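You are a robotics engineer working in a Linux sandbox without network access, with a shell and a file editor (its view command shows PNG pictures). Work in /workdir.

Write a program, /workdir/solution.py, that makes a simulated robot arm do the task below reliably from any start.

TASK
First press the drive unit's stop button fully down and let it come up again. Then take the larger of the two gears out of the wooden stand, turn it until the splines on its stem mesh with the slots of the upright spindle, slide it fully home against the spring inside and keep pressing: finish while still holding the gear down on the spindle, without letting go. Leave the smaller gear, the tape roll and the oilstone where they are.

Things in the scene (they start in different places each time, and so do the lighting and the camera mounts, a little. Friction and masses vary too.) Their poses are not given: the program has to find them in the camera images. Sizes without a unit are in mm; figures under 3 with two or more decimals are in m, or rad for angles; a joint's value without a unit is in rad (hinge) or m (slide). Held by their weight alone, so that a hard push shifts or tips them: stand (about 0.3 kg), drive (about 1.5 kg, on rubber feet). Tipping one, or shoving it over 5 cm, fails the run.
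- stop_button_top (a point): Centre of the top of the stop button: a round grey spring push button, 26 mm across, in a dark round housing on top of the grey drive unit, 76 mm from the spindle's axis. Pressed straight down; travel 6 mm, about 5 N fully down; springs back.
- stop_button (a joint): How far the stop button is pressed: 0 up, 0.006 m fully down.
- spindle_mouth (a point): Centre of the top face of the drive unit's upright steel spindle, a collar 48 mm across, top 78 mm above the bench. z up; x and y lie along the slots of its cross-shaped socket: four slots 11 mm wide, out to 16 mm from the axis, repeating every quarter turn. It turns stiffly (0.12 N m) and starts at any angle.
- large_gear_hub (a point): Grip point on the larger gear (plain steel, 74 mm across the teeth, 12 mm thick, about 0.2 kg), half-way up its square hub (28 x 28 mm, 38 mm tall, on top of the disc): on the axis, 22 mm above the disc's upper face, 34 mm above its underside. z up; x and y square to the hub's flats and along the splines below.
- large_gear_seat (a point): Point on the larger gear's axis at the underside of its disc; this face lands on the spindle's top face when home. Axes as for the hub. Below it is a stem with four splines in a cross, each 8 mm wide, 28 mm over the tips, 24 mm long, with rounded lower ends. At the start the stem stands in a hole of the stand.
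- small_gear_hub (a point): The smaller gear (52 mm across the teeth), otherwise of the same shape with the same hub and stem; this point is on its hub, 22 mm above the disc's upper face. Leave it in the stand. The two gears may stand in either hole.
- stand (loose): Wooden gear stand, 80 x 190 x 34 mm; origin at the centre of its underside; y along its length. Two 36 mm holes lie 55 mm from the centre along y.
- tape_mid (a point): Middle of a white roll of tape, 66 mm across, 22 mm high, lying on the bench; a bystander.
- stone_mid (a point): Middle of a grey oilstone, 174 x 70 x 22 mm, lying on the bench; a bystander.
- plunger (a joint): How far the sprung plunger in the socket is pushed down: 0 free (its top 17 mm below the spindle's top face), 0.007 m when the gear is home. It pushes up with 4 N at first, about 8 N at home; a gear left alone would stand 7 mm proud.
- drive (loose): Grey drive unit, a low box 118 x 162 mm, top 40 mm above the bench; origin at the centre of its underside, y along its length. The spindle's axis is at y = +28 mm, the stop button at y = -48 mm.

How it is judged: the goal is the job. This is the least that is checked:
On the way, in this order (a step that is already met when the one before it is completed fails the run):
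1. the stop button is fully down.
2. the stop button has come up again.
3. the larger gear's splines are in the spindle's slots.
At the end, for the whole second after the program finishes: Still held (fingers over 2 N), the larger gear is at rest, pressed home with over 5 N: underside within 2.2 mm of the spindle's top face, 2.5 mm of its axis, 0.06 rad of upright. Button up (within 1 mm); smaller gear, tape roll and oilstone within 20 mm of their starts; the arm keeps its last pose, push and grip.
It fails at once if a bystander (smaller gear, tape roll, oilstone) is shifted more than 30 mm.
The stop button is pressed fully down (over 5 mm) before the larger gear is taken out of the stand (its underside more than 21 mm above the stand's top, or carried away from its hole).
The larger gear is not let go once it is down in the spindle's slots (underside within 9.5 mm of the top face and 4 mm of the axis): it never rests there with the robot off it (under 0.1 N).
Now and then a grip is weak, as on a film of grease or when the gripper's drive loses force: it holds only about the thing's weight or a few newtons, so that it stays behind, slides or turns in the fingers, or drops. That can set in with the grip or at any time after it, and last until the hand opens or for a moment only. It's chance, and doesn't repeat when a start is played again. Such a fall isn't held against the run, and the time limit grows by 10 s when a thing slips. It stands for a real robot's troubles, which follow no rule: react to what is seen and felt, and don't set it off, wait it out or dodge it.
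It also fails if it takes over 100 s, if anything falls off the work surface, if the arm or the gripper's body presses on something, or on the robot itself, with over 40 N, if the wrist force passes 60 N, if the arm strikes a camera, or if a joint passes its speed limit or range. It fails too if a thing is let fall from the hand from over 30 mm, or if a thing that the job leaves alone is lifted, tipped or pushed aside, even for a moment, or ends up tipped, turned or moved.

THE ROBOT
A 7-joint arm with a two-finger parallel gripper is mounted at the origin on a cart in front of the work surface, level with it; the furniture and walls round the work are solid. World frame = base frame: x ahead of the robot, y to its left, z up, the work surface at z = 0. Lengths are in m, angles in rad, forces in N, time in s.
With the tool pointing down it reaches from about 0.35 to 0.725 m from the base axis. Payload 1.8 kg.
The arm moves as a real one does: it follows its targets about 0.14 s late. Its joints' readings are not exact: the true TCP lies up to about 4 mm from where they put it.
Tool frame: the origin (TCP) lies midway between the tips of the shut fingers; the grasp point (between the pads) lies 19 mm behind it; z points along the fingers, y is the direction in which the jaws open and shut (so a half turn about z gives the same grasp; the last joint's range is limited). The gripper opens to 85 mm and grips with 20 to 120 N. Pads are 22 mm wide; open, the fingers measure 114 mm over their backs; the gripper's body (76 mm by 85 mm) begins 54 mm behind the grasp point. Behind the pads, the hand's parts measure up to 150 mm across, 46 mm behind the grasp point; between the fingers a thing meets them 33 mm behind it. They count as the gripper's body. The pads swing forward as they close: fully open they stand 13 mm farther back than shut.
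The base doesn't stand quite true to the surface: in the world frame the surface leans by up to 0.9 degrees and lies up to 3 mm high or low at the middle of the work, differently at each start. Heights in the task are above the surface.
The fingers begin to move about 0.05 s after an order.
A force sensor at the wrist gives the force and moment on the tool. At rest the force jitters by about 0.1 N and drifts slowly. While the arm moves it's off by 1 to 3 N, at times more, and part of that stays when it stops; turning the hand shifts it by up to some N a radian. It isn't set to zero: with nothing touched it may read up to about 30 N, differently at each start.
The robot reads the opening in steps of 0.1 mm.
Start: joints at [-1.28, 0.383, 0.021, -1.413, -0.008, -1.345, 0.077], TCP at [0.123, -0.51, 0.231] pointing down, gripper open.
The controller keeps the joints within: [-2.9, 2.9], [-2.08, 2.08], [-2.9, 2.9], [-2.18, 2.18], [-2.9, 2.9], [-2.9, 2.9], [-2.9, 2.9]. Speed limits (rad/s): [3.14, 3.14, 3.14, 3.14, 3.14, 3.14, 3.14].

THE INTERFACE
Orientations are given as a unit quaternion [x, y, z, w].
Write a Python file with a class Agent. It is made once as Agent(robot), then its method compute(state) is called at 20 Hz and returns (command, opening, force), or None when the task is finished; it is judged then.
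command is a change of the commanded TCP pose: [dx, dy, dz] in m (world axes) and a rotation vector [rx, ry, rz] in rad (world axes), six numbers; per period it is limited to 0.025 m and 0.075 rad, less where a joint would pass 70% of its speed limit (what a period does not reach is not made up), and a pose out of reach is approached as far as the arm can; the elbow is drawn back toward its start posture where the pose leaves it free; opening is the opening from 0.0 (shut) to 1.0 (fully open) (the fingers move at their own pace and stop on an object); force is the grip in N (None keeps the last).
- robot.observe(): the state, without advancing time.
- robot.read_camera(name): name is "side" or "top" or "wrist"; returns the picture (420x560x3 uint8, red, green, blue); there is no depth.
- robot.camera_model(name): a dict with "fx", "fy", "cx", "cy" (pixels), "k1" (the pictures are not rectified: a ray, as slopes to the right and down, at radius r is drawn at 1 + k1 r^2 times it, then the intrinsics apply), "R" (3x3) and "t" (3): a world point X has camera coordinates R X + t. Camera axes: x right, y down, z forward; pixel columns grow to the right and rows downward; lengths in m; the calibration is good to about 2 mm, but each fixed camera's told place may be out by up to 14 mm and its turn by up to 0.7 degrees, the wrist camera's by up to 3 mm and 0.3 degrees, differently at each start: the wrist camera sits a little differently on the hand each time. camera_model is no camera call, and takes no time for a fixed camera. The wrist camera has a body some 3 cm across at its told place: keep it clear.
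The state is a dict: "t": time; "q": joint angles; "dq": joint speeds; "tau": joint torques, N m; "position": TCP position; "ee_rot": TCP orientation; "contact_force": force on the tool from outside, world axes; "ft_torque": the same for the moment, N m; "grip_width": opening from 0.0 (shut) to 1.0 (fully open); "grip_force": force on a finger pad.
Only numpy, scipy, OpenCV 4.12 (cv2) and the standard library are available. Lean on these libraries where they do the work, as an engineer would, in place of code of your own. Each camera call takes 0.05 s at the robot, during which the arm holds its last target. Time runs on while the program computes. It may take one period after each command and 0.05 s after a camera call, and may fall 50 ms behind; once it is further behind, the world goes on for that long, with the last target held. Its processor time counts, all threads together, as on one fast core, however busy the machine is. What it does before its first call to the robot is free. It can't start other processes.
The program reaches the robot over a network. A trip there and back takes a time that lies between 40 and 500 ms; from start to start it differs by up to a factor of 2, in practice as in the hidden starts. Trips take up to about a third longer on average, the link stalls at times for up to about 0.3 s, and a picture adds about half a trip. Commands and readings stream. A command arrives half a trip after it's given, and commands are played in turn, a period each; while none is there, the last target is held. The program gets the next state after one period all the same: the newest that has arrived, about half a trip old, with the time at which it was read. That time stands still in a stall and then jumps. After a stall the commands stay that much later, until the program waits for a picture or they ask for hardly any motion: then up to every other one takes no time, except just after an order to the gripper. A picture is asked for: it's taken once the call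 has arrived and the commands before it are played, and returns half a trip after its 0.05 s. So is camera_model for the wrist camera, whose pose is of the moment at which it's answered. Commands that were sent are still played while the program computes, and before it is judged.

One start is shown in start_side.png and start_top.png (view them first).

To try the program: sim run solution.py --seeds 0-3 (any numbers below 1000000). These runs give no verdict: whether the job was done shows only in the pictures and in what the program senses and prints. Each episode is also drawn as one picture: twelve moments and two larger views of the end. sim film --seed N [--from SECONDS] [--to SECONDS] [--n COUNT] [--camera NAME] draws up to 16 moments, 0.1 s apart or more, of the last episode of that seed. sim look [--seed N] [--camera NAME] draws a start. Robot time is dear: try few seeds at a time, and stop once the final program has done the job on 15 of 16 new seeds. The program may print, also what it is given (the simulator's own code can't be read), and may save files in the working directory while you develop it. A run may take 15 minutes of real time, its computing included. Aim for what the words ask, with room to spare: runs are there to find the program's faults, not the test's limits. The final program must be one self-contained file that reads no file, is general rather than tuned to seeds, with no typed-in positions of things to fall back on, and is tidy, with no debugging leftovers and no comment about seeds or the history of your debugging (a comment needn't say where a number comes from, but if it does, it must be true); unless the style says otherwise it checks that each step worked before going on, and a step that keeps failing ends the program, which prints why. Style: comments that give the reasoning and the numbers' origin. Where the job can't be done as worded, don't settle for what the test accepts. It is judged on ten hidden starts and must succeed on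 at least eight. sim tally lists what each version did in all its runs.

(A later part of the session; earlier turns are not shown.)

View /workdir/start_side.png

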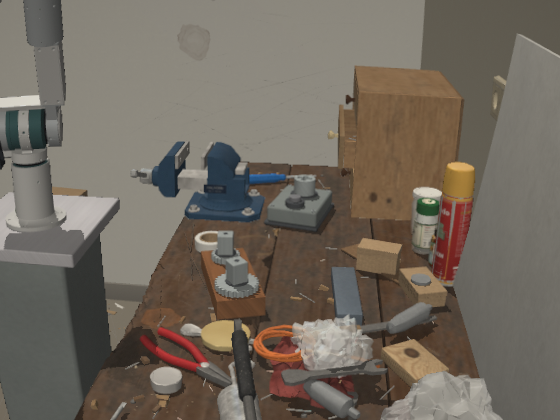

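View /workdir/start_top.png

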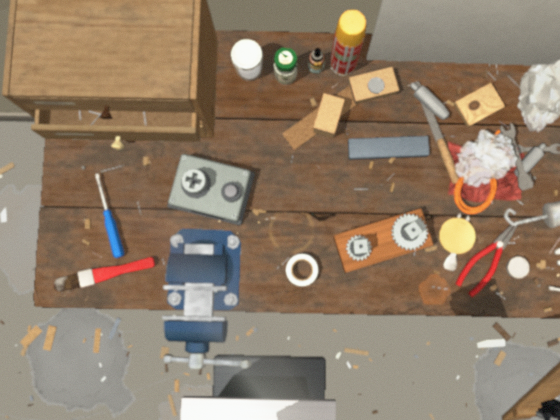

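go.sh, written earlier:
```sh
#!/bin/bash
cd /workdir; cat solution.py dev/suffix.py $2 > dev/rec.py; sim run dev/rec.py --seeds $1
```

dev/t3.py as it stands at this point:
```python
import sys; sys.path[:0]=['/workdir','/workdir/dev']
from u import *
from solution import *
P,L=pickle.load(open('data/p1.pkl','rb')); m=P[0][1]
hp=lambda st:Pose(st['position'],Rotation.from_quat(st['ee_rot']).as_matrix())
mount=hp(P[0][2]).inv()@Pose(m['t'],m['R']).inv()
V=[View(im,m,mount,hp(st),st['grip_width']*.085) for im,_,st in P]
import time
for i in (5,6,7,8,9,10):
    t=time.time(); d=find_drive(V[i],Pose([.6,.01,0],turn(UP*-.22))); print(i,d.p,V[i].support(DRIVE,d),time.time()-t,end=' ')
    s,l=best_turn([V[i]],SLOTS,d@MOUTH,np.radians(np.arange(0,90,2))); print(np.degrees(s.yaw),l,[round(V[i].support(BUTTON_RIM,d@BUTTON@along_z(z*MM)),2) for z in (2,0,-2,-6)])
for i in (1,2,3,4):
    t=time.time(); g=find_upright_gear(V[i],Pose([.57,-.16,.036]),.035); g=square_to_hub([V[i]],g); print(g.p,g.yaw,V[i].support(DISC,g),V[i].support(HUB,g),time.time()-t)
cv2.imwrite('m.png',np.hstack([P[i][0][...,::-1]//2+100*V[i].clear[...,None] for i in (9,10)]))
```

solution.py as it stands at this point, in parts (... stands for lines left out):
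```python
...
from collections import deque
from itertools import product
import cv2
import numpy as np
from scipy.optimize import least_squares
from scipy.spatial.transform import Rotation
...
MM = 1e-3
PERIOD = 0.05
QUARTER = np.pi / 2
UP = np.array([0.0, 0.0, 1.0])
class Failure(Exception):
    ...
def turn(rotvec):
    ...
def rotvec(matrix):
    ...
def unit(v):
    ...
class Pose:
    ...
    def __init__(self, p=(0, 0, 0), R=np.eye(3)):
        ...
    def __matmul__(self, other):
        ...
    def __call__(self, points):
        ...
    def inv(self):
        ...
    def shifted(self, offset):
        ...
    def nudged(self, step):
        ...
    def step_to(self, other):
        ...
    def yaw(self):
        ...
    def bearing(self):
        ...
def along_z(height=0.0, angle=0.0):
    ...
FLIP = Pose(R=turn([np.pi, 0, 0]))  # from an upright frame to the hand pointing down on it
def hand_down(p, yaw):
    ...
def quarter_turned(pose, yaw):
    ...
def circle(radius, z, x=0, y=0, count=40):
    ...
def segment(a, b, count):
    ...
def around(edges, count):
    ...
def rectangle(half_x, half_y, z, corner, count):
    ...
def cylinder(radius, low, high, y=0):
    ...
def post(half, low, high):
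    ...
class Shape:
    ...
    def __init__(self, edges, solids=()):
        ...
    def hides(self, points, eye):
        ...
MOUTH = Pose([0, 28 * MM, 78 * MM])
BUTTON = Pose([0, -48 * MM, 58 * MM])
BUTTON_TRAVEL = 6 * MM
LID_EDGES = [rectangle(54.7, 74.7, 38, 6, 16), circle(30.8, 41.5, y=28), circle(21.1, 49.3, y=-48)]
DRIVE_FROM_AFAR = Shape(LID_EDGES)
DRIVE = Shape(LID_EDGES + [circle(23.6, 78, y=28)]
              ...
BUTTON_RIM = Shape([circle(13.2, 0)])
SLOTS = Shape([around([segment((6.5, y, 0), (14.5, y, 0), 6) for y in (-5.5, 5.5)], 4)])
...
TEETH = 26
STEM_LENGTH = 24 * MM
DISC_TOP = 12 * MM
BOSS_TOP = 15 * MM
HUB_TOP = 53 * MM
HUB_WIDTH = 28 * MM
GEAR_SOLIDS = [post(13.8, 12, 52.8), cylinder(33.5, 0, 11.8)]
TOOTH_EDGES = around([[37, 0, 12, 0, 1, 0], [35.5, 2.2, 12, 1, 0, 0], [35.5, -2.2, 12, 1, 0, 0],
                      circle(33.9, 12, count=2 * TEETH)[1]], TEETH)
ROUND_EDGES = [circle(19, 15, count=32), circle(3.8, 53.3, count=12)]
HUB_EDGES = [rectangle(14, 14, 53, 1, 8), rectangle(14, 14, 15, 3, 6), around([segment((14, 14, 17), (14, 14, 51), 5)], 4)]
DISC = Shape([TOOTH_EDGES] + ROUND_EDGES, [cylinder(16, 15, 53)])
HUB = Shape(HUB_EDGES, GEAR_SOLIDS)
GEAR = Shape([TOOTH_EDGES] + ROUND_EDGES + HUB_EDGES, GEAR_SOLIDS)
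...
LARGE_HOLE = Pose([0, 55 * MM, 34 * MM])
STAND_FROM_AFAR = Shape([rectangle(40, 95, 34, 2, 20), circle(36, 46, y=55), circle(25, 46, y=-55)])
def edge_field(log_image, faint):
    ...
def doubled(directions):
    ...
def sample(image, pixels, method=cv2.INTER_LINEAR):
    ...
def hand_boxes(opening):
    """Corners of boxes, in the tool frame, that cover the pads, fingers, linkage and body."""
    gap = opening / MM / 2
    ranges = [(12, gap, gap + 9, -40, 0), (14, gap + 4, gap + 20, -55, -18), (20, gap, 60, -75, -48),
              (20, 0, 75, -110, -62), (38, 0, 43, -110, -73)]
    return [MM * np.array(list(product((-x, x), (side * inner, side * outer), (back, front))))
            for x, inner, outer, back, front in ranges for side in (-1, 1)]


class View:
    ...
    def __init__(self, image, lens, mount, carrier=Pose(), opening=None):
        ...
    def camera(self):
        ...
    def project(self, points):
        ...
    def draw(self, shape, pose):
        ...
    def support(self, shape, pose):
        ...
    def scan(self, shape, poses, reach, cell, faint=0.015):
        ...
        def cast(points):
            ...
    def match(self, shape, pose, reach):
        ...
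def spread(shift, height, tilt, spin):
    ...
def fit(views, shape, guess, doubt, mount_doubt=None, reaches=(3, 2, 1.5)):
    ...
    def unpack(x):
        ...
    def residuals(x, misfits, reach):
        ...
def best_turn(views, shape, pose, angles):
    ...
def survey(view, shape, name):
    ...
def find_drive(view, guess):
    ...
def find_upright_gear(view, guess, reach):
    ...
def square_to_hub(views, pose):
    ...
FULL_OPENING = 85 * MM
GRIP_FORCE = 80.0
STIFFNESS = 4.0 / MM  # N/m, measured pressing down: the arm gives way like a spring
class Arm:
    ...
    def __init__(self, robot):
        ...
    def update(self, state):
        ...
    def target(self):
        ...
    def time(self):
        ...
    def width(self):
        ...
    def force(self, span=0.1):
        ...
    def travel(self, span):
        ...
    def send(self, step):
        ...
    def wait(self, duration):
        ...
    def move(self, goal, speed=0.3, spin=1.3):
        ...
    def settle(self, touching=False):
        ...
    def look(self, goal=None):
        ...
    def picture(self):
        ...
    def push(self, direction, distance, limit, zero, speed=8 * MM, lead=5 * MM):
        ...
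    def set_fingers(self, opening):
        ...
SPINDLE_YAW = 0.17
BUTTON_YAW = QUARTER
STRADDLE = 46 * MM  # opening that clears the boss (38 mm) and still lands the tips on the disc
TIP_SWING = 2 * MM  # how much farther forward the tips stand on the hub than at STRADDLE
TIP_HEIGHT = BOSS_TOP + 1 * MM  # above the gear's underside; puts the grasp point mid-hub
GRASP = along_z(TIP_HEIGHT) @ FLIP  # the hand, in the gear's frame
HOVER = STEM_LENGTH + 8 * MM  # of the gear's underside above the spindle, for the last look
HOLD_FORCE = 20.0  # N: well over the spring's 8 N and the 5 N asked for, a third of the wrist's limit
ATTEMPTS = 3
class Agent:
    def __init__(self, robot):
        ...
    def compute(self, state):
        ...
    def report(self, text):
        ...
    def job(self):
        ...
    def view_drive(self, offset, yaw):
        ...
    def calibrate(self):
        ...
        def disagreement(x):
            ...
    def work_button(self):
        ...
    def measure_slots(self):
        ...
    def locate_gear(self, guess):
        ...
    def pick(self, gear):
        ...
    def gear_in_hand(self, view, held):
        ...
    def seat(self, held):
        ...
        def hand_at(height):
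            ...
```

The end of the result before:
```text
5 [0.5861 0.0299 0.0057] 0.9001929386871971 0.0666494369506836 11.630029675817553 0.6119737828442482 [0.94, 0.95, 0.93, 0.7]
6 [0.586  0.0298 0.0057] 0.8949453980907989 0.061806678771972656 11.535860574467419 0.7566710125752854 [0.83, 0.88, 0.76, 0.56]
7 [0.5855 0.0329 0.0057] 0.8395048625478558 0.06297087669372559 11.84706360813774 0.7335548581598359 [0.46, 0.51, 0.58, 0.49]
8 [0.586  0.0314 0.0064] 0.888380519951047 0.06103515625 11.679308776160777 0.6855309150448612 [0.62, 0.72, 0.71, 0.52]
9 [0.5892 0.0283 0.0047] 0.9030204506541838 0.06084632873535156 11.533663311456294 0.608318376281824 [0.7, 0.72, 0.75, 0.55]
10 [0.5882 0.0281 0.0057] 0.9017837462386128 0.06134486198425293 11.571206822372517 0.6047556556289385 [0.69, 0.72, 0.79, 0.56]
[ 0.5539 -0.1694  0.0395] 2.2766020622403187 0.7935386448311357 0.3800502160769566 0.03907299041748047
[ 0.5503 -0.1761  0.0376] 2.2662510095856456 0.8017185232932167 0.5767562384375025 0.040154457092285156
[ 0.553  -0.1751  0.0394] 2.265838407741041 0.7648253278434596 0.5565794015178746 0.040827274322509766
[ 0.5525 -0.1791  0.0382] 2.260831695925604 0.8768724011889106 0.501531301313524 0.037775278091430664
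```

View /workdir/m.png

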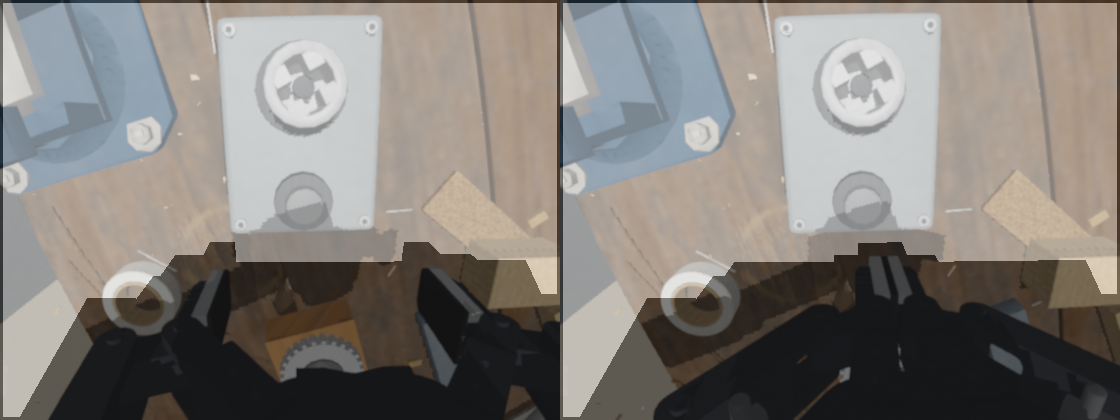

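```bash
cd /workdir; python3 - <<'E'
s=open('solution.py').read()
s=s.replace("(20, gap, 60, -75, -48),\n              (20, 0, 75, -110, -62), (38, 0, 43, -110, -73)]","(18, gap, gap + 35, -75, -48),\n              (15, gap, 70, -100, -62), (38, 0, 43, -110, -103)]")
open('solution.py','w').write(s)
E
dev/go.sh 0-1
```

```text
seed 0: ran (85.4 s, 1.08 s of it while the program computed)
  peaks (forces smoothed over 0.04 s; joint_speed as a share of its limit): {'wrist_N': 22.33, 'joint_speed': 0.36}
  printed:
     14.3 s  DBG stop -2.4 stroke 3.6
     19.8 s  DBG rim [0.59 0.61 0.67 0.68 0.63 0.55]
     29.4 s  DBG stop -3.1 stroke 3.8
     35.1 s  DBG rim [0.56 0.61 0.67 0.65 0.64 0.58]
     44.0 s  DBG stop -2.9 stroke 3.7
     49.5 s  DBG rim [0.58 0.63 0.65 0.63 0.61 0.54]
     49.5 s  button pressed to its stop, and up again
     49.5 s  slots seen at 25.8 degrees to the drive (lead 0.83)
     62.9 s  disc felt -4.0 mm from where it was seen
     66.0 s  grip 26.8 mm, 82 N
     69.2 s  DBG in hand [-3.2   0.24 18.23] [ 0.   -0.01 -0.01] 0.64
     72.8 s  DBG in hand [-2.9   0.35 17.1 ] [-0.   -0.01 -0.  ] 0.78
     72.8 s  DBG drive moved [-0.71  0.3   0.08 -0.08 -0.06 -0.49] 0.72 at [594.31  56.2   84.3 ]
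     83.6 s  gear at [ 0.35 -0.99 -0.68] mm, force [-10.43  -0.77  20.14]
    tag 231304 mount corr [ 0.97 -1.18 -0.07] [-3.95  2.3   0.32] cpu [0.63 0.09 0.08 0.08 0.25 0.09 0.1 ]
seed 1: ran (55.96 s, 0.82 s of it while the program computed)
  peaks (forces smoothed over 0.04 s; joint_speed as a share of its limit): {'wrist_N': 23.08, 'joint_speed': 0.36}
  printed:
     14.5 s  DBG stop -1.6 stroke 3.9
     19.8 s  DBG rim [0.56 0.65 0.75 0.73 0.65 0.56]
     19.8 s  button pressed to its stop, and up again
     19.8 s  slots seen at 74.0 degrees to the drive (lead 0.86)
     33.7 s  disc felt -3.3 mm from where it was seen
     36.7 s  grip 26.8 mm, 82 N
     39.9 s  DBG in hand [-2.96  0.13 18.7 ] [ 0.   -0.01 -0.  ] 0.78
     44.2 s  DBG in hand [-2.25  0.52 17.85] [-0.01 -0.01 -0.01] 0.87
     44.2 s  DBG drive moved [-0.8   0.45 -0.08  0.02 -0.08 -0.77] 0.82 at [577.5  139.49  79.17]
     54.1 s  gear at [ 0.54 -0.1  -1.32] mm, force [-7.84  0.24 23.53]
    tag 231304 mount corr [ 0.7   1.99 -0.03] [-3.59  1.93 -0.71] cpu [0.61 0.07 0.16 0.08 0.09]
seed 0 drawn, picture: /workdir/pics/film_5_0.png
seed 1 drawn, picture: /workdir/pics/film_5_1.png
2 run
```

View /workdir/pics/film_5_1.png

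```bash
cd /workdir; sed -i "s/s.tag=.*/s.tag='%06d'%(abs(s.arm.state['contact_force'][0]*1e4)%1e6)/" dev/suffix.py; cat > dev/v.py <<'E'
import sys; sys.path[:0]=['/workdir','/workdir/dev']
import pickle
from solution import *
np.set_printoptions(precision=2, suppress=True, linewidth=170)
hp=lambda st:Pose(st['position'],Rotation.from_quat(st['ee_rot']).as_matrix())
def load(tag):
    D=pickle.load(open(f'/workdir/data/run_{tag}.pkl','rb')); mount=Pose(*D['mount'])
    D['V']=[View(im,D['lens'],mount,hp(st),st['grip_width']*.085) if n=='wrist' else View(im,m,Pose(m['t'],m['R']).inv()) for n,im,st,m in D['pics']]
    return D
def sheet(I,n=3,f='m.png'):
    I=list(I)
    while len(I)%n: I.append(I[0]*0)
    cv2.imwrite('/workdir/'+f,np.vstack([np.hstack(I[i:i+n]) for i in range(0,len(I),n)]))
def trace(D,a,b,k=3):
    f0=None
    for st,p,o,_ in D['log'][::k]:
        if a<st['t']<b:
            if f0 is None: f0=st['contact_force']
            print('%.2f'%st['t'],p*1000,st['position']*1000,st['contact_force']-f0,'%.1f %.1f'%(st['grip_width']*85,st['grip_force']))
if __name__=='__main__':
    D=load(sys.argv[1]); print([round(p[2]['t'],1) for p in D['pics']])
    sheet([p[1][...,::-1] for p in D['pics'][1:]][-12:])
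    if len(sys.argv)>2: trace(D,*map(float,sys.argv[2:4]))
E
python3 dev/v.py 231304 27 56
```

View /workdir/m.png

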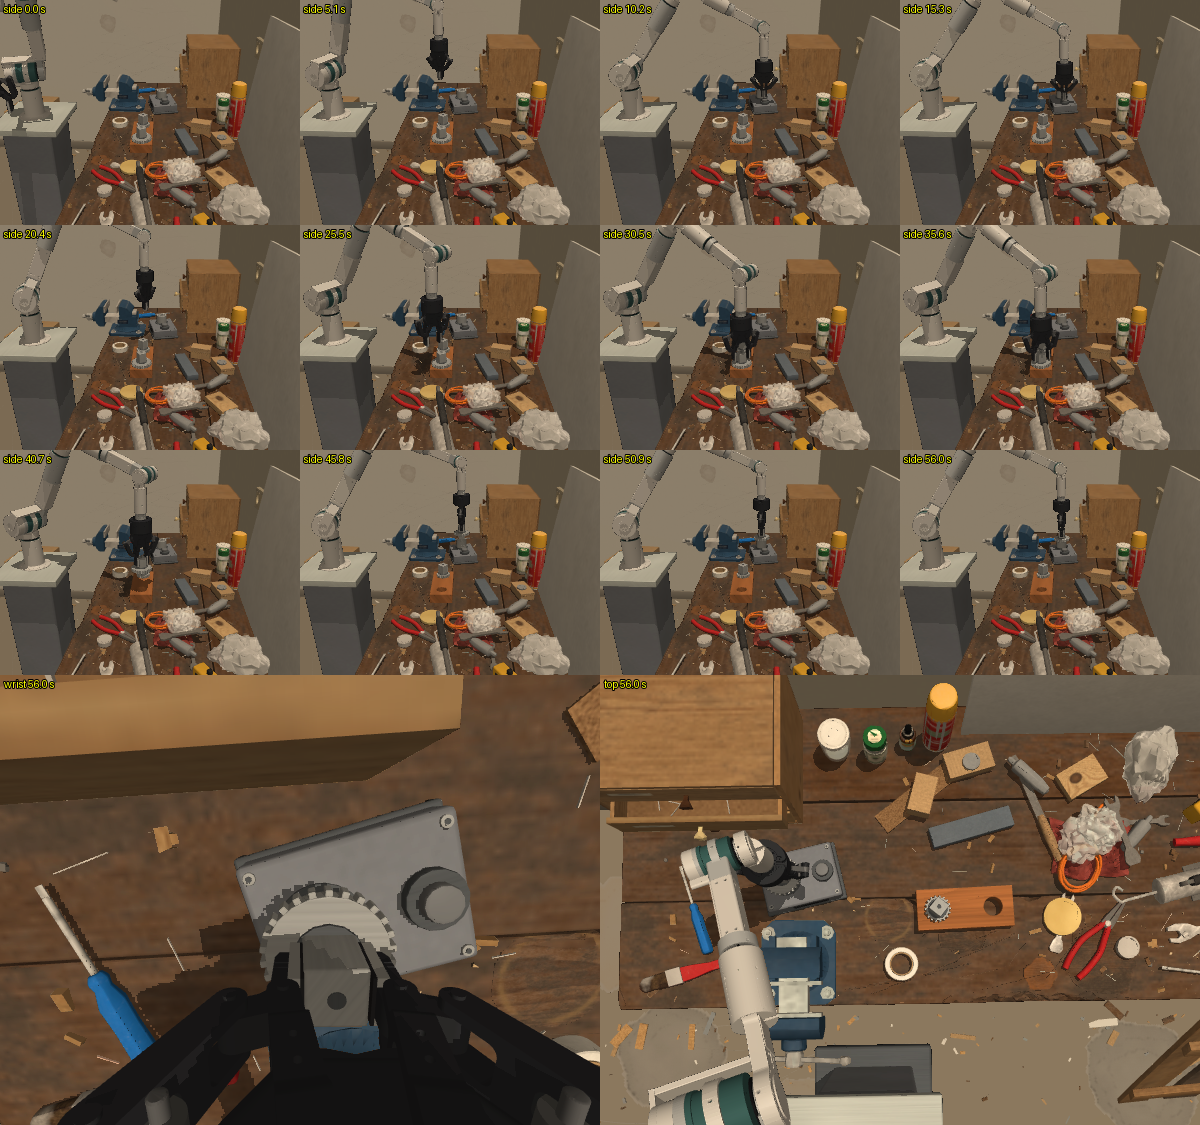

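```text
[1.1, 7.1, 11.1, 19.8, 25.7, 35.1, 40.9, 49.5, 54.0, 57.7, 69.2, 72.8]
27.26 [574.72 -17.08  64.9 ] [575.5  -17.04  68.8 ] [0. 0. 0.] 0.0 0.0
27.41 [574.72 -17.08  63.7 ] [575.47 -17.02  68.22] [-0.12 -0.16  0.21] 0.0 0.0
27.54 [574.72 -17.08  62.82] [575.46 -17.07  67.82] [ 0.02 -0.08  0.12] 0.0 0.0
27.67 [574.72 -17.08  62.41] [575.46 -17.06  67.41] [-0.36  0.07  1.39] 0.0 0.6
27.80 [574.72 -17.08  61.96] [575.45 -17.06  66.96] [-0.23  0.08  1.71] 0.0 0.8
27.96 [574.72 -17.08  61.4 ] [575.45 -17.05  66.4 ] [-0.27 -0.02  1.96] 0.0 0.9
28.16 [574.72 -17.08  60.2 ] [575.45 -17.04  64.93] [-0.06  0.15  2.81] 0.0 1.4
28.32 [574.72 -17.08  59.  ] [575.46 -17.03  63.69] [-0.27  0.31  3.57] 0.0 1.7
28.42 [574.72 -17.08  58.18] [575.46 -17.03  63.18] [-0.31  0.25  4.12] 0.0 1.9
28.42 [574.72 -17.08  58.18] [575.46 -17.03  63.18] [-0.31  0.25  4.12] 0.0 1.9
28.68 [574.72 -17.08  57.38] [575.46 -17.03  62.29] [-0.01  0.31  4.43] 0.0 2.1
28.89 [574.72 -17.08  56.3 ] [575.46 -17.03  61.3 ] [0.04 0.47 6.82] 0.0 3.4
29.04 [574.72 -17.08  56.23] [575.45 -17.04  61.23] [-0.29  0.71  8.83] 0.0 4.3
29.20 [574.72 -17.08  56.17] [575.44 -17.05  61.13] [-0.28  0.86 12.39] 0.0 6.1
29.35 [574.72 -17.08  56.17] [575.44 -17.05  61.09] [-0.24  1.12 13.78] 0.0 6.7
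29.50 [574.72 -17.08  63.6 ] [575.43 -17.05  61.07] [-0.31  1.29 14.52] 0.0 7.1
29.66 [574.72 -17.08  80.5 ] [575.45 -17.06  60.97] [-1.01  1.36 17.88] 0.0 8.9
29.82 [574.72 -17.08  98.75] [575.47 -17.07  60.91] [-1.8   1.74 20.02] 0.0 9.9
29.96 [574.72 -17.08 110.24] [575.47 -17.07  60.89] [-1.72  1.68 20.48] 0.0 10.2
30.07 [574.46 -17.22 111.33] [575.46 -17.07  60.89] [-1.61  1.66 20.77] 0.0 10.3
30.15 [573.17 -17.96 112.13] [575.46 -17.08  60.89] [-1.6   1.58 20.86] 0.0 10.3
30.34 [570.91 -19.24 113.53] [575.39 -17.03  61.25] [1.34 0.48 8.1 ] 0.0 4.2
30.48 [567.82 -20.99 115.44] [571.91 -17.    68.6 ] [-0.47 -0.5   0.18] 0.0 0.0
30.64 [564.06 -23.12 117.77] [572.67 -16.96  89.41] [-0.79 -0.43  0.08] 0.0 0.0
30.86 [559.75 -25.56 120.43] [574.51 -17.17 108.52] [-0.27 -0.16  0.64] 0.0 0.0
31.00 [555.05 -28.23 123.34] [573.98 -16.88 110.46] [-0.25  0.12  0.26] 0.0 0.0
31.11 [550.09 -31.04 126.42] [573.25 -18.62 111.56] [-0.26 -0.33  0.04] 0.0 0.0
31.31 [545.01 -33.92 129.56] [571.63 -20.01 114.4 ] [ 0.08  0.41 -0.31] 0.0 0.0
31.46 [539.95 -36.79 132.69] [570.01 -21.7  117.46] [-0.67  0.31  0.61] 0.0 0.0
31.58 [535.06 -39.56 135.72] [567.19 -23.45 119.67] [-0.65  0.05 -0.01] 0.0 0.0
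31.74 [530.47 -42.16 138.56] [562.7  -25.95 122.48] [-0.37  0.85  0.45] 0.0 0.0
31.82 [526.33 -44.51 141.12] [560.4  -27.22 123.92] [0.39 0.46 0.25] 0.0 0.0
32.04 [522.78 -46.53 143.32] [553.08 -31.29 128.49] [-0.18  0.88  0.16] 0.0 0.0
32.15 [519.96 -48.13 145.07] [549.44 -33.32 130.76] [-0.64  0.49  0.54] 0.0 0.0
32.31 [518.   -49.24 146.28] [544.12 -36.3  134.09] [ 0.41 -0.13 -0.74] 0.0 0.0
32.48 [517.06 -49.77 146.86] [538.43 -39.49 137.65] [-0.14  1.15  1.16] 0.0 0.0
32.64 [516.99 -49.81 146.9 ] [533.62 -42.2  140.65] [-0.22  0.31  0.44] 0.0 0.0
32.77 [516.99 -49.81 146.9 ] [529.95 -44.26 142.95] [-0.05  0.66  0.79] 0.0 0.0
32.96 [516.99 -49.81 146.9 ] [525.66 -46.69 145.63] [ 0.13  0.48 -0.1 ] 0.0 0.0
33.10 [516.99 -49.81 146.9 ] [523.1  -48.15 147.24] [-0.18  1.15  0.49] 0.0 0.0
33.23 [516.99 -49.81 146.9 ] [521.43 -48.57 148.33] [0.24 0.73 0.21] 0.0 0.0
33.39 [516.99 -49.81 146.9 ] [519.39 -50.26 148.86] [-0.44  0.7   0.52] 0.0 0.0
33.56 [516.99 -49.81 146.9 ] [517.61 -49.34 147.71] [-0.13  0.67  0.16] 0.0 0.0
33.67 [516.99 -49.81 146.9 ] [517.31 -49.68 147.37] [-0.02  0.71  0.2 ] 0.0 0.0
33.80 [516.99 -49.81 146.9 ] [517.17 -49.71 147.14] [0.04 0.72 0.16] 0.0 0.0
33.95 [516.99 -49.81 146.9 ] [517.1  -49.8  147.03] [-0.16  0.7   0.26] 0.0 0.0
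34.08 [517.07 -49.79 146.88] [517.07 -49.83 146.98] [-0.    0.71  0.22] 0.0 0.0
35.36 [518.01 -49.26 146.34] [517.07 -49.79 146.93] [-0.11  0.69  0.22] 0.0 0.0
35.52 [519.96 -48.15 145.22] [517.07 -49.79 146.93] [-0.14  0.7   0.17] 0.0 0.0
35.67 [522.78 -46.54 143.6 ] [517.07 -49.79 146.93] [-0.09  0.59  0.2 ] 0.0 0.0
35.83 [526.33 -44.52 141.57] [517.15 -49.77 146.93] [-0.27  0.78  0.05] 0.0 0.0
35.97 [530.46 -42.17 139.19] [517.52 -49.55 146.67] [-0.17  0.6   0.42] 0.0 0.0
36.08 [535.04 -39.56 136.56] [518.36 -49.1  146.19] [-0.14  0.82  0.43] 0.0 0.0
36.27 [539.92 -36.78 133.76] [521.06 -47.49 144.59] [-0.49  0.61  0.28] 0.0 0.0
36.42 [544.97 -33.91 130.86] [523.84 -46.03 143.3 ] [-0.83  0.77  0.03] 0.0 0.0
36.58 [550.04 -31.03 127.95] [527.67 -43.81 141.9 ] [-0.26  0.8   0.25] 0.0 0.0
36.63 [555.   -28.21 125.1 ] [529.   -43.03 141.47] [-0.28  0.43  0.04] 0.0 0.0
36.88 [559.7  -25.53 122.41] [535.7  -38.9  138.22] [-0.98  0.1   0.23] 0.0 0.0
36.98 [563.99 -23.09 119.94] [538.47 -37.07 136.05] [0.   0.63 0.4 ] 0.0 0.0
37.17 [567.75 -20.95 117.78] [543.68 -33.44 131.52] [-0.62  0.04 -0.04] 0.0 0.0
37.29 [570.83 -19.2  116.02] [547.13 -31.04 128.73] [-0.27  0.02 -0.12] 0.0 0.0
37.45 [573.08 -17.91 114.72] [552.38 -28.15 125.79] [-0.4  -0.15 -0.14] 0.0 0.0
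37.58 [574.38 -17.18 113.98] [556.54 -25.81 123.43] [-0.26 -0.16 -0.59] 0.0 0.0
37.76 [574.64 -17.03 112.9 ] [561.51 -23.02 120.59] [-0.41 -0.24  0.15] 0.0 0.0
37.88 [574.64 -17.03 101.81] [564.61 -21.28 118.83] [-0.74 -0.28  0.8 ] 0.0 0.0
38.08 [574.64 -17.03  85.85] [568.42 -19.14 116.66] [-0.15  0.05  0.61] 0.0 0.0
38.18 [574.64 -17.03  74.76] [569.97 -18.26 115.77] [-0.32 -0.19  0.73] 0.0 0.0
38.34 [574.64 -17.03  73.83] [571.32 -18.37 115.08] [-0.04 -0.34  0.5 ] 0.0 0.0
38.45 [574.64 -17.03  73.83] [572.32 -17.89 113.78] [-0.1  -0.05  0.56] 0.0 0.0
38.68 [574.64 -17.03  73.83] [576.19 -17.3   97.88] [ 0.27 -0.16  0.16] 0.0 0.0
38.83 [574.64 -17.03  73.83] [576.83 -16.9   83.68] [-0.18  0.28  0.01] 0.0 0.0
38.98 [574.64 -17.03  73.83] [575.58 -16.98  75.46] [-0.01  0.12 -0.07] 0.0 0.0
39.12 [574.64 -17.03  73.83] [574.91 -16.95  74.07] [-0.21  0.15  0.16] 0.0 0.0
39.23 [574.64 -17.03  73.83] [574.2  -16.93  73.57] [-0.43  0.21  0.15] 0.0 0.0
39.31 [574.64 -17.03  73.83] [573.64 -16.94  73.2 ] [-0.15 -0.03  0.17] 0.0 0.0
39.52 [574.64 -17.03  73.83] [573.16 -16.97  72.91] [-0.3   0.01  0.19] 0.0 0.0
39.72 [574.64 -17.03  73.83] [574.19 -16.97  73.51] [ 0.01 -0.05  0.28] 0.0 0.0
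39.86 [574.64 -17.03  73.83] [574.46 -16.98  73.68] [-0.1   0.04  0.32] 0.0 0.0
40.02 [574.64 -17.03  73.83] [574.59 -16.98  73.77] [-0.11 -0.04  0.25] 0.0 0.0
40.94 [574.63 -17.    72.61] [574.7  -16.99  73.84] [-0.19  0.06  0.27] 0.0 0.0
41.11 [574.63 -17.    71.41] [574.7  -17.01  73.84] [-0.1   0.02  0.29] 0.0 0.0
41.25 [574.63 -17.    70.21] [574.7  -17.01  73.84] [-0.17  0.09  0.18] 0.0 0.0
41.41 [574.63 -17.    69.01] [574.7  -17.01  73.84] [-0.17  0.1   0.35] 0.0 0.0
41.58 [574.63 -17.    68.04] [574.8  -17.01  73.04] [-0.04 -0.04  0.25] 0.0 0.0
41.73 [574.63 -17.    66.93] [574.87 -16.98  71.93] [-0.25  0.04  0.23] 0.0 0.0
41.88 [574.63 -17.    65.98] [574.96 -16.95  70.98] [-0.14 -0.05  0.29] 0.0 0.0
42.03 [574.63 -17.    64.95] [575.1  -16.98  69.95] [-0.13 -0.17  0.15] 0.0 0.0
42.18 [574.63 -17.    63.98] [575.18 -16.98  68.98] [ 0.   -0.14  0.2 ] 0.0 0.0
42.33 [574.63 -17.    63.02] [575.3  -16.98  68.02] [-0.03 -0.28  0.27] 0.0 0.0
42.42 [574.63 -17.    62.38] [575.39 -16.98  67.38] [-0.29 -0.07  1.35] 0.0 0.7
42.63 [574.63 -17.    61.63] [575.39 -16.97  66.4 ] [-0.24 -0.1   2.21] 0.0 0.9
42.70 [574.63 -17.    60.98] [575.39 -16.97  65.98] [-0.1   0.07  2.39] 0.0 1.1
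42.92 [574.63 -17.    59.97] [575.4  -16.96  64.56] [-0.63  0.12  3.12] 0.0 1.5
43.09 [574.63 -17.    58.77] [575.39 -16.96  63.39] [-0.15  0.16  3.98] 0.0 1.8
43.18 [574.63 -17.    57.95] [575.39 -16.95  62.95] [-0.16  0.35  4.18] 0.0 1.9
43.38 [574.63 -17.    56.92] [575.39 -16.95  61.69] [-0.15  0.62  4.68] 0.0 2.3
43.52 [574.63 -17.    56.28] [575.39 -16.95  61.28] [-0.38  0.59  7.28] 0.0 3.5
43.66 [574.63 -17.    56.19] [575.38 -16.96  61.19] [-0.44  0.85 10.29] 0.0 5.0
43.83 [574.63 -17.    56.15] [575.41 -16.98  61.08] [-1.63  1.25 14.29] 0.0 7.0
43.88 [574.63 -17.    56.15] [575.42 -16.98  61.06] [-1.86  1.11 14.94] 0.0 7.3
44.08 [574.63 -17.    59.66] [575.46 -16.99  60.93] [-3.37  1.48 19.46] 0.0 9.6
44.28 [574.63 -17.    74.3 ] [575.46 -17.    60.89] [-3.69  1.71 20.93] 0.0 10.4
44.42 [574.63 -17.    93.  ] [575.46 -17.    60.87] [-3.72  1.75 21.49] 0.0 10.6
44.58 [574.63 -17.   107.65] [575.45 -17.    60.86] [-3.42  1.67 21.67] 0.0 10.7
44.71 [574.56 -17.04 111.19] [575.44 -17.    60.87] [-3.11  1.64 21.6 ] 0.0 10.7
44.88 [573.62 -17.57 111.77] [575.3  -16.93  61.44] [1.77 0.21 4.  ] 0.0 2.4
45.02 [571.67 -18.68 112.98] [571.12 -16.61  70.89] [ 0.01 -0.21  0.13] 0.0 0.0
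45.17 [568.85 -20.27 114.71] [573.68 -17.03  91.73] [ 0.87 -0.52  0.23] 0.0 0.0
45.27 [565.3  -22.28 116.9 ] [574.35 -16.86 102.74] [-0.51  0.04  0.73] 0.0 0.0
45.42 [561.17 -24.62 119.45] [574.55 -16.88 109.46] [-0.12 -0.22  0.24] 0.0 0.0
45.56 [556.59 -27.21 122.27] [573.72 -17.74 110.89] [-0.44 -0.68  0.12] 0.0 0.0
45.76 [551.71 -29.97 125.28] [572.2  -19.01 113.26] [-0.44  0.24  0.12] 0.0 0.0
45.92 [546.66 -32.82 128.39] [570.52 -20.73 116.3 ] [-0.73  0.05 -0.08] 0.0 0.0
46.07 [541.59 -35.69 131.52] [568.09 -22.6  119.1 ] [-0.17 -0.31  0.15] 0.0 0.0
46.23 [536.63 -38.49 134.57] [563.44 -25.15 121.96] [-0.37 -0.07  0.53] 0.0 0.0
46.33 [531.93 -41.15 137.47] [560.66 -26.69 123.69] [-0.33  0.48 -0.8 ] 0.0 0.0
46.53 [527.64 -43.58 140.12] [553.93 -30.43 127.88] [-0.31  0.5   0.06] 0.0 0.0
46.60 [523.88 -45.71 142.43] [551.71 -31.67 129.27] [ 0.17 -0.36  0.57] 0.0 0.0
46.83 [520.8  -47.45 144.33] [544.16 -35.88 133.97] [-1.01  0.25  0.07] 0.0 0.0
46.96 [518.55 -48.72 145.72] [539.8  -38.32 136.68] [-0.36  1.24 -0.3 ] 0.0 0.0
47.09 [517.25 -49.46 146.52] [535.65 -40.65 139.27] [-0.78  0.9   1.2 ] 0.0 0.0
47.27 [516.99 -49.6  146.68] [530.45 -43.57 142.51] [-0.5   0.85  0.04] 0.0 0.0
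47.40 [516.99 -49.6  146.68] [527.37 -45.32 144.44] [0.04 0.95 0.26] 0.0 0.0
47.47 [516.99 -49.6  146.68] [525.91 -46.14 145.34] [-0.47  0.63 -0.01] 0.0 0.0
47.73 [516.99 -49.6  146.68] [521.75 -48.32 147.96] [-0.15  0.69  0.11] 0.0 0.0
47.87 [516.99 -49.6  146.68] [520.15 -49.38 148.8 ] [0.33 0.66 0.07] 0.0 0.0
48.02 [516.99 -49.6  146.68] [518.12 -49.07 147.76] [0.09 1.04 0.41] 0.0 0.0
48.14 [516.99 -49.6  146.68] [517.43 -49.36 147.28] [-0.28  0.66  0.07] 0.0 0.0
48.26 [516.99 -49.6  146.68] [517.24 -49.43 147.  ] [-0.22  0.63  0.23] 0.0 0.0
48.44 [516.99 -49.6  146.68] [517.11 -49.6  146.82] [-0.23  0.72  0.24] 0.0 0.0
48.60 [516.99 -49.6  146.68] [517.07 -49.63 146.76] [-0.16  0.62  0.17] 0.0 0.0
49.82 [515.66 -57.39 146.38] [517.07 -49.59 146.71] [-0.21  0.71  0.29] 0.0 0.0
49.98 [512.14 -77.71 145.55] [517.07 -49.58 146.71] [-0.21  0.62  0.24] 0.0 0.0
50.12 [ 507.21 -106.16  144.39] [517.07 -49.58 146.71] [-0.24  0.71  0.22] 0.0 0.0
50.23 [ 501.64 -138.31  143.08] [517.07 -49.58 146.71] [-0.16  0.75  0.31] 0.0 0.0
50.42 [ 496.19 -169.72  141.8 ] [516.27 -54.05 146.36] [-0.33  1.41  0.2 ] 27.0 0.0
50.58 [ 491.65 -195.95  140.73] [513.18 -72.81 145.76] [0.15 1.02 0.28] 45.9 0.0
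50.73 [ 488.76 -212.58  140.06] [509.55 -93.83 144.92] [0.04 1.87 1.03] 45.9 0.0
50.88 [ 488.15 -216.14  139.91] [ 504.97 -118.46  144.52] [-1.3   1.5   0.41] 45.9 0.0
51.03 [ 488.15 -216.14  139.91] [ 499.17 -143.03  143.49] [ 0.23  2.38 -0.07] 45.9 0.0
51.17 [ 488.15 -216.14  139.91] [ 491.95 -174.37  142.52] [-0.32  1.05  0.04] 45.9 0.0
51.33 [ 488.15 -216.14  139.91] [ 488.53 -197.99  141.56] [0.17 0.45 0.1 ] 45.9 0.0
51.48 [ 488.15 -216.14  139.91] [ 484.83 -215.49  141.17] [-0.9  -0.1  -0.15] 45.9 0.0
51.63 [ 488.15 -216.14  139.91] [ 486.75 -216.13  140.38] [-0.25  0.93  0.16] 45.9 0.0
51.77 [ 488.15 -216.14  139.91] [ 488.14 -214.85  140.12] [-0.41  0.52  0.17] 45.9 0.0
51.86 [ 488.15 -216.14  139.91] [ 489.17 -213.18  139.96] [-0.19  0.6   0.27] 45.9 0.0
52.08 [ 488.15 -216.14  139.91] [ 488.7  -215.46  139.76] [-0.35  0.64  0.11] 45.9 0.0
52.22 [ 488.15 -216.14  139.91] [ 488.83 -215.87  139.56] [-0.32  0.71  0.04] 45.9 0.0
52.33 [ 488.15 -216.14  139.91] [ 488.9  -216.24  139.44] [-0.39  0.54 -0.01] 45.9 0.0
52.50 [ 488.15 -216.14  139.91] [ 489.15 -216.47  139.24] [-0.27  0.45 -0.18] 45.9 0.0
52.65 [ 488.15 -216.14  139.91] [ 489.09 -216.49  139.82] [-0.13  0.67  0.11] 45.9 0.0
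52.83 [ 488.15 -216.14  139.91] [ 488.48 -216.23  139.92] [-0.15  0.54  0.06] 45.9 0.0
52.97 [ 488.15 -216.14  139.91] [ 488.25 -216.13  139.96] [-0.36  0.59  0.07] 45.9 0.0
53.13 [ 488.15 -216.14  139.91] [ 488.1  -216.07  139.96] [-0.2   0.54  0.15] 45.9 0.0
54.12 [ 494.1  -212.55  137.44] [ 488.21 -216.11  139.92] [-0.2   0.59  0.19] 45.9 0.0
54.25 [ 508.55 -203.95  131.36] [ 488.21 -216.11  139.92] [-0.2   0.65  0.24] 45.9 0.0
54.38 [ 526.4  -193.33  123.83] [ 488.21 -216.11  139.92] [-0.1   0.63  0.08] 45.9 0.0
54.56 [ 542.56 -183.72  117.03] [ 488.21 -216.11  139.92] [-0.14  0.65  0.19] 45.9 0.0
54.71 [ 551.91 -178.15  113.09] [ 488.28 -216.01  139.78] [-0.89  0.55  0.45] 45.9 0.0
54.79 [ 552.63 -177.72  112.78] [ 490.39 -213.74  137.68] [-0.64  0.98  0.27] 45.9 0.0
54.95 [ 552.63 -177.72  112.78] [ 505.46 -205.2   131.69] [-0.41  0.67 -0.19] 45.9 0.0
55.12 [ 552.63 -177.72  112.78] [ 526.34 -192.18  123.17] [ 0.24 -0.09 -0.05] 45.9 0.0
55.27 [ 552.63 -177.72  112.78] [ 542.74 -181.34  116.83] [-0.12  1.09 -0.08] 45.9 0.0
55.48 [ 552.63 -177.72  112.78] [ 550.59 -177.41  113.6 ] [0.11 0.99 0.34] 45.9 0.0
55.60 [ 552.63 -177.72  112.78] [ 551.47 -178.24  113.52] [-0.03  0.46  0.18] 45.9 0.0
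55.73 [ 552.63 -177.72  112.78] [ 552.09 -177.83  113.21] [-0.05  0.59  0.11] 45.9 0.0
55.92 [ 552.63 -177.72  112.78] [ 552.73 -177.59  112.71] [-0.18  0.69  0.12] 45.9 0.0
```

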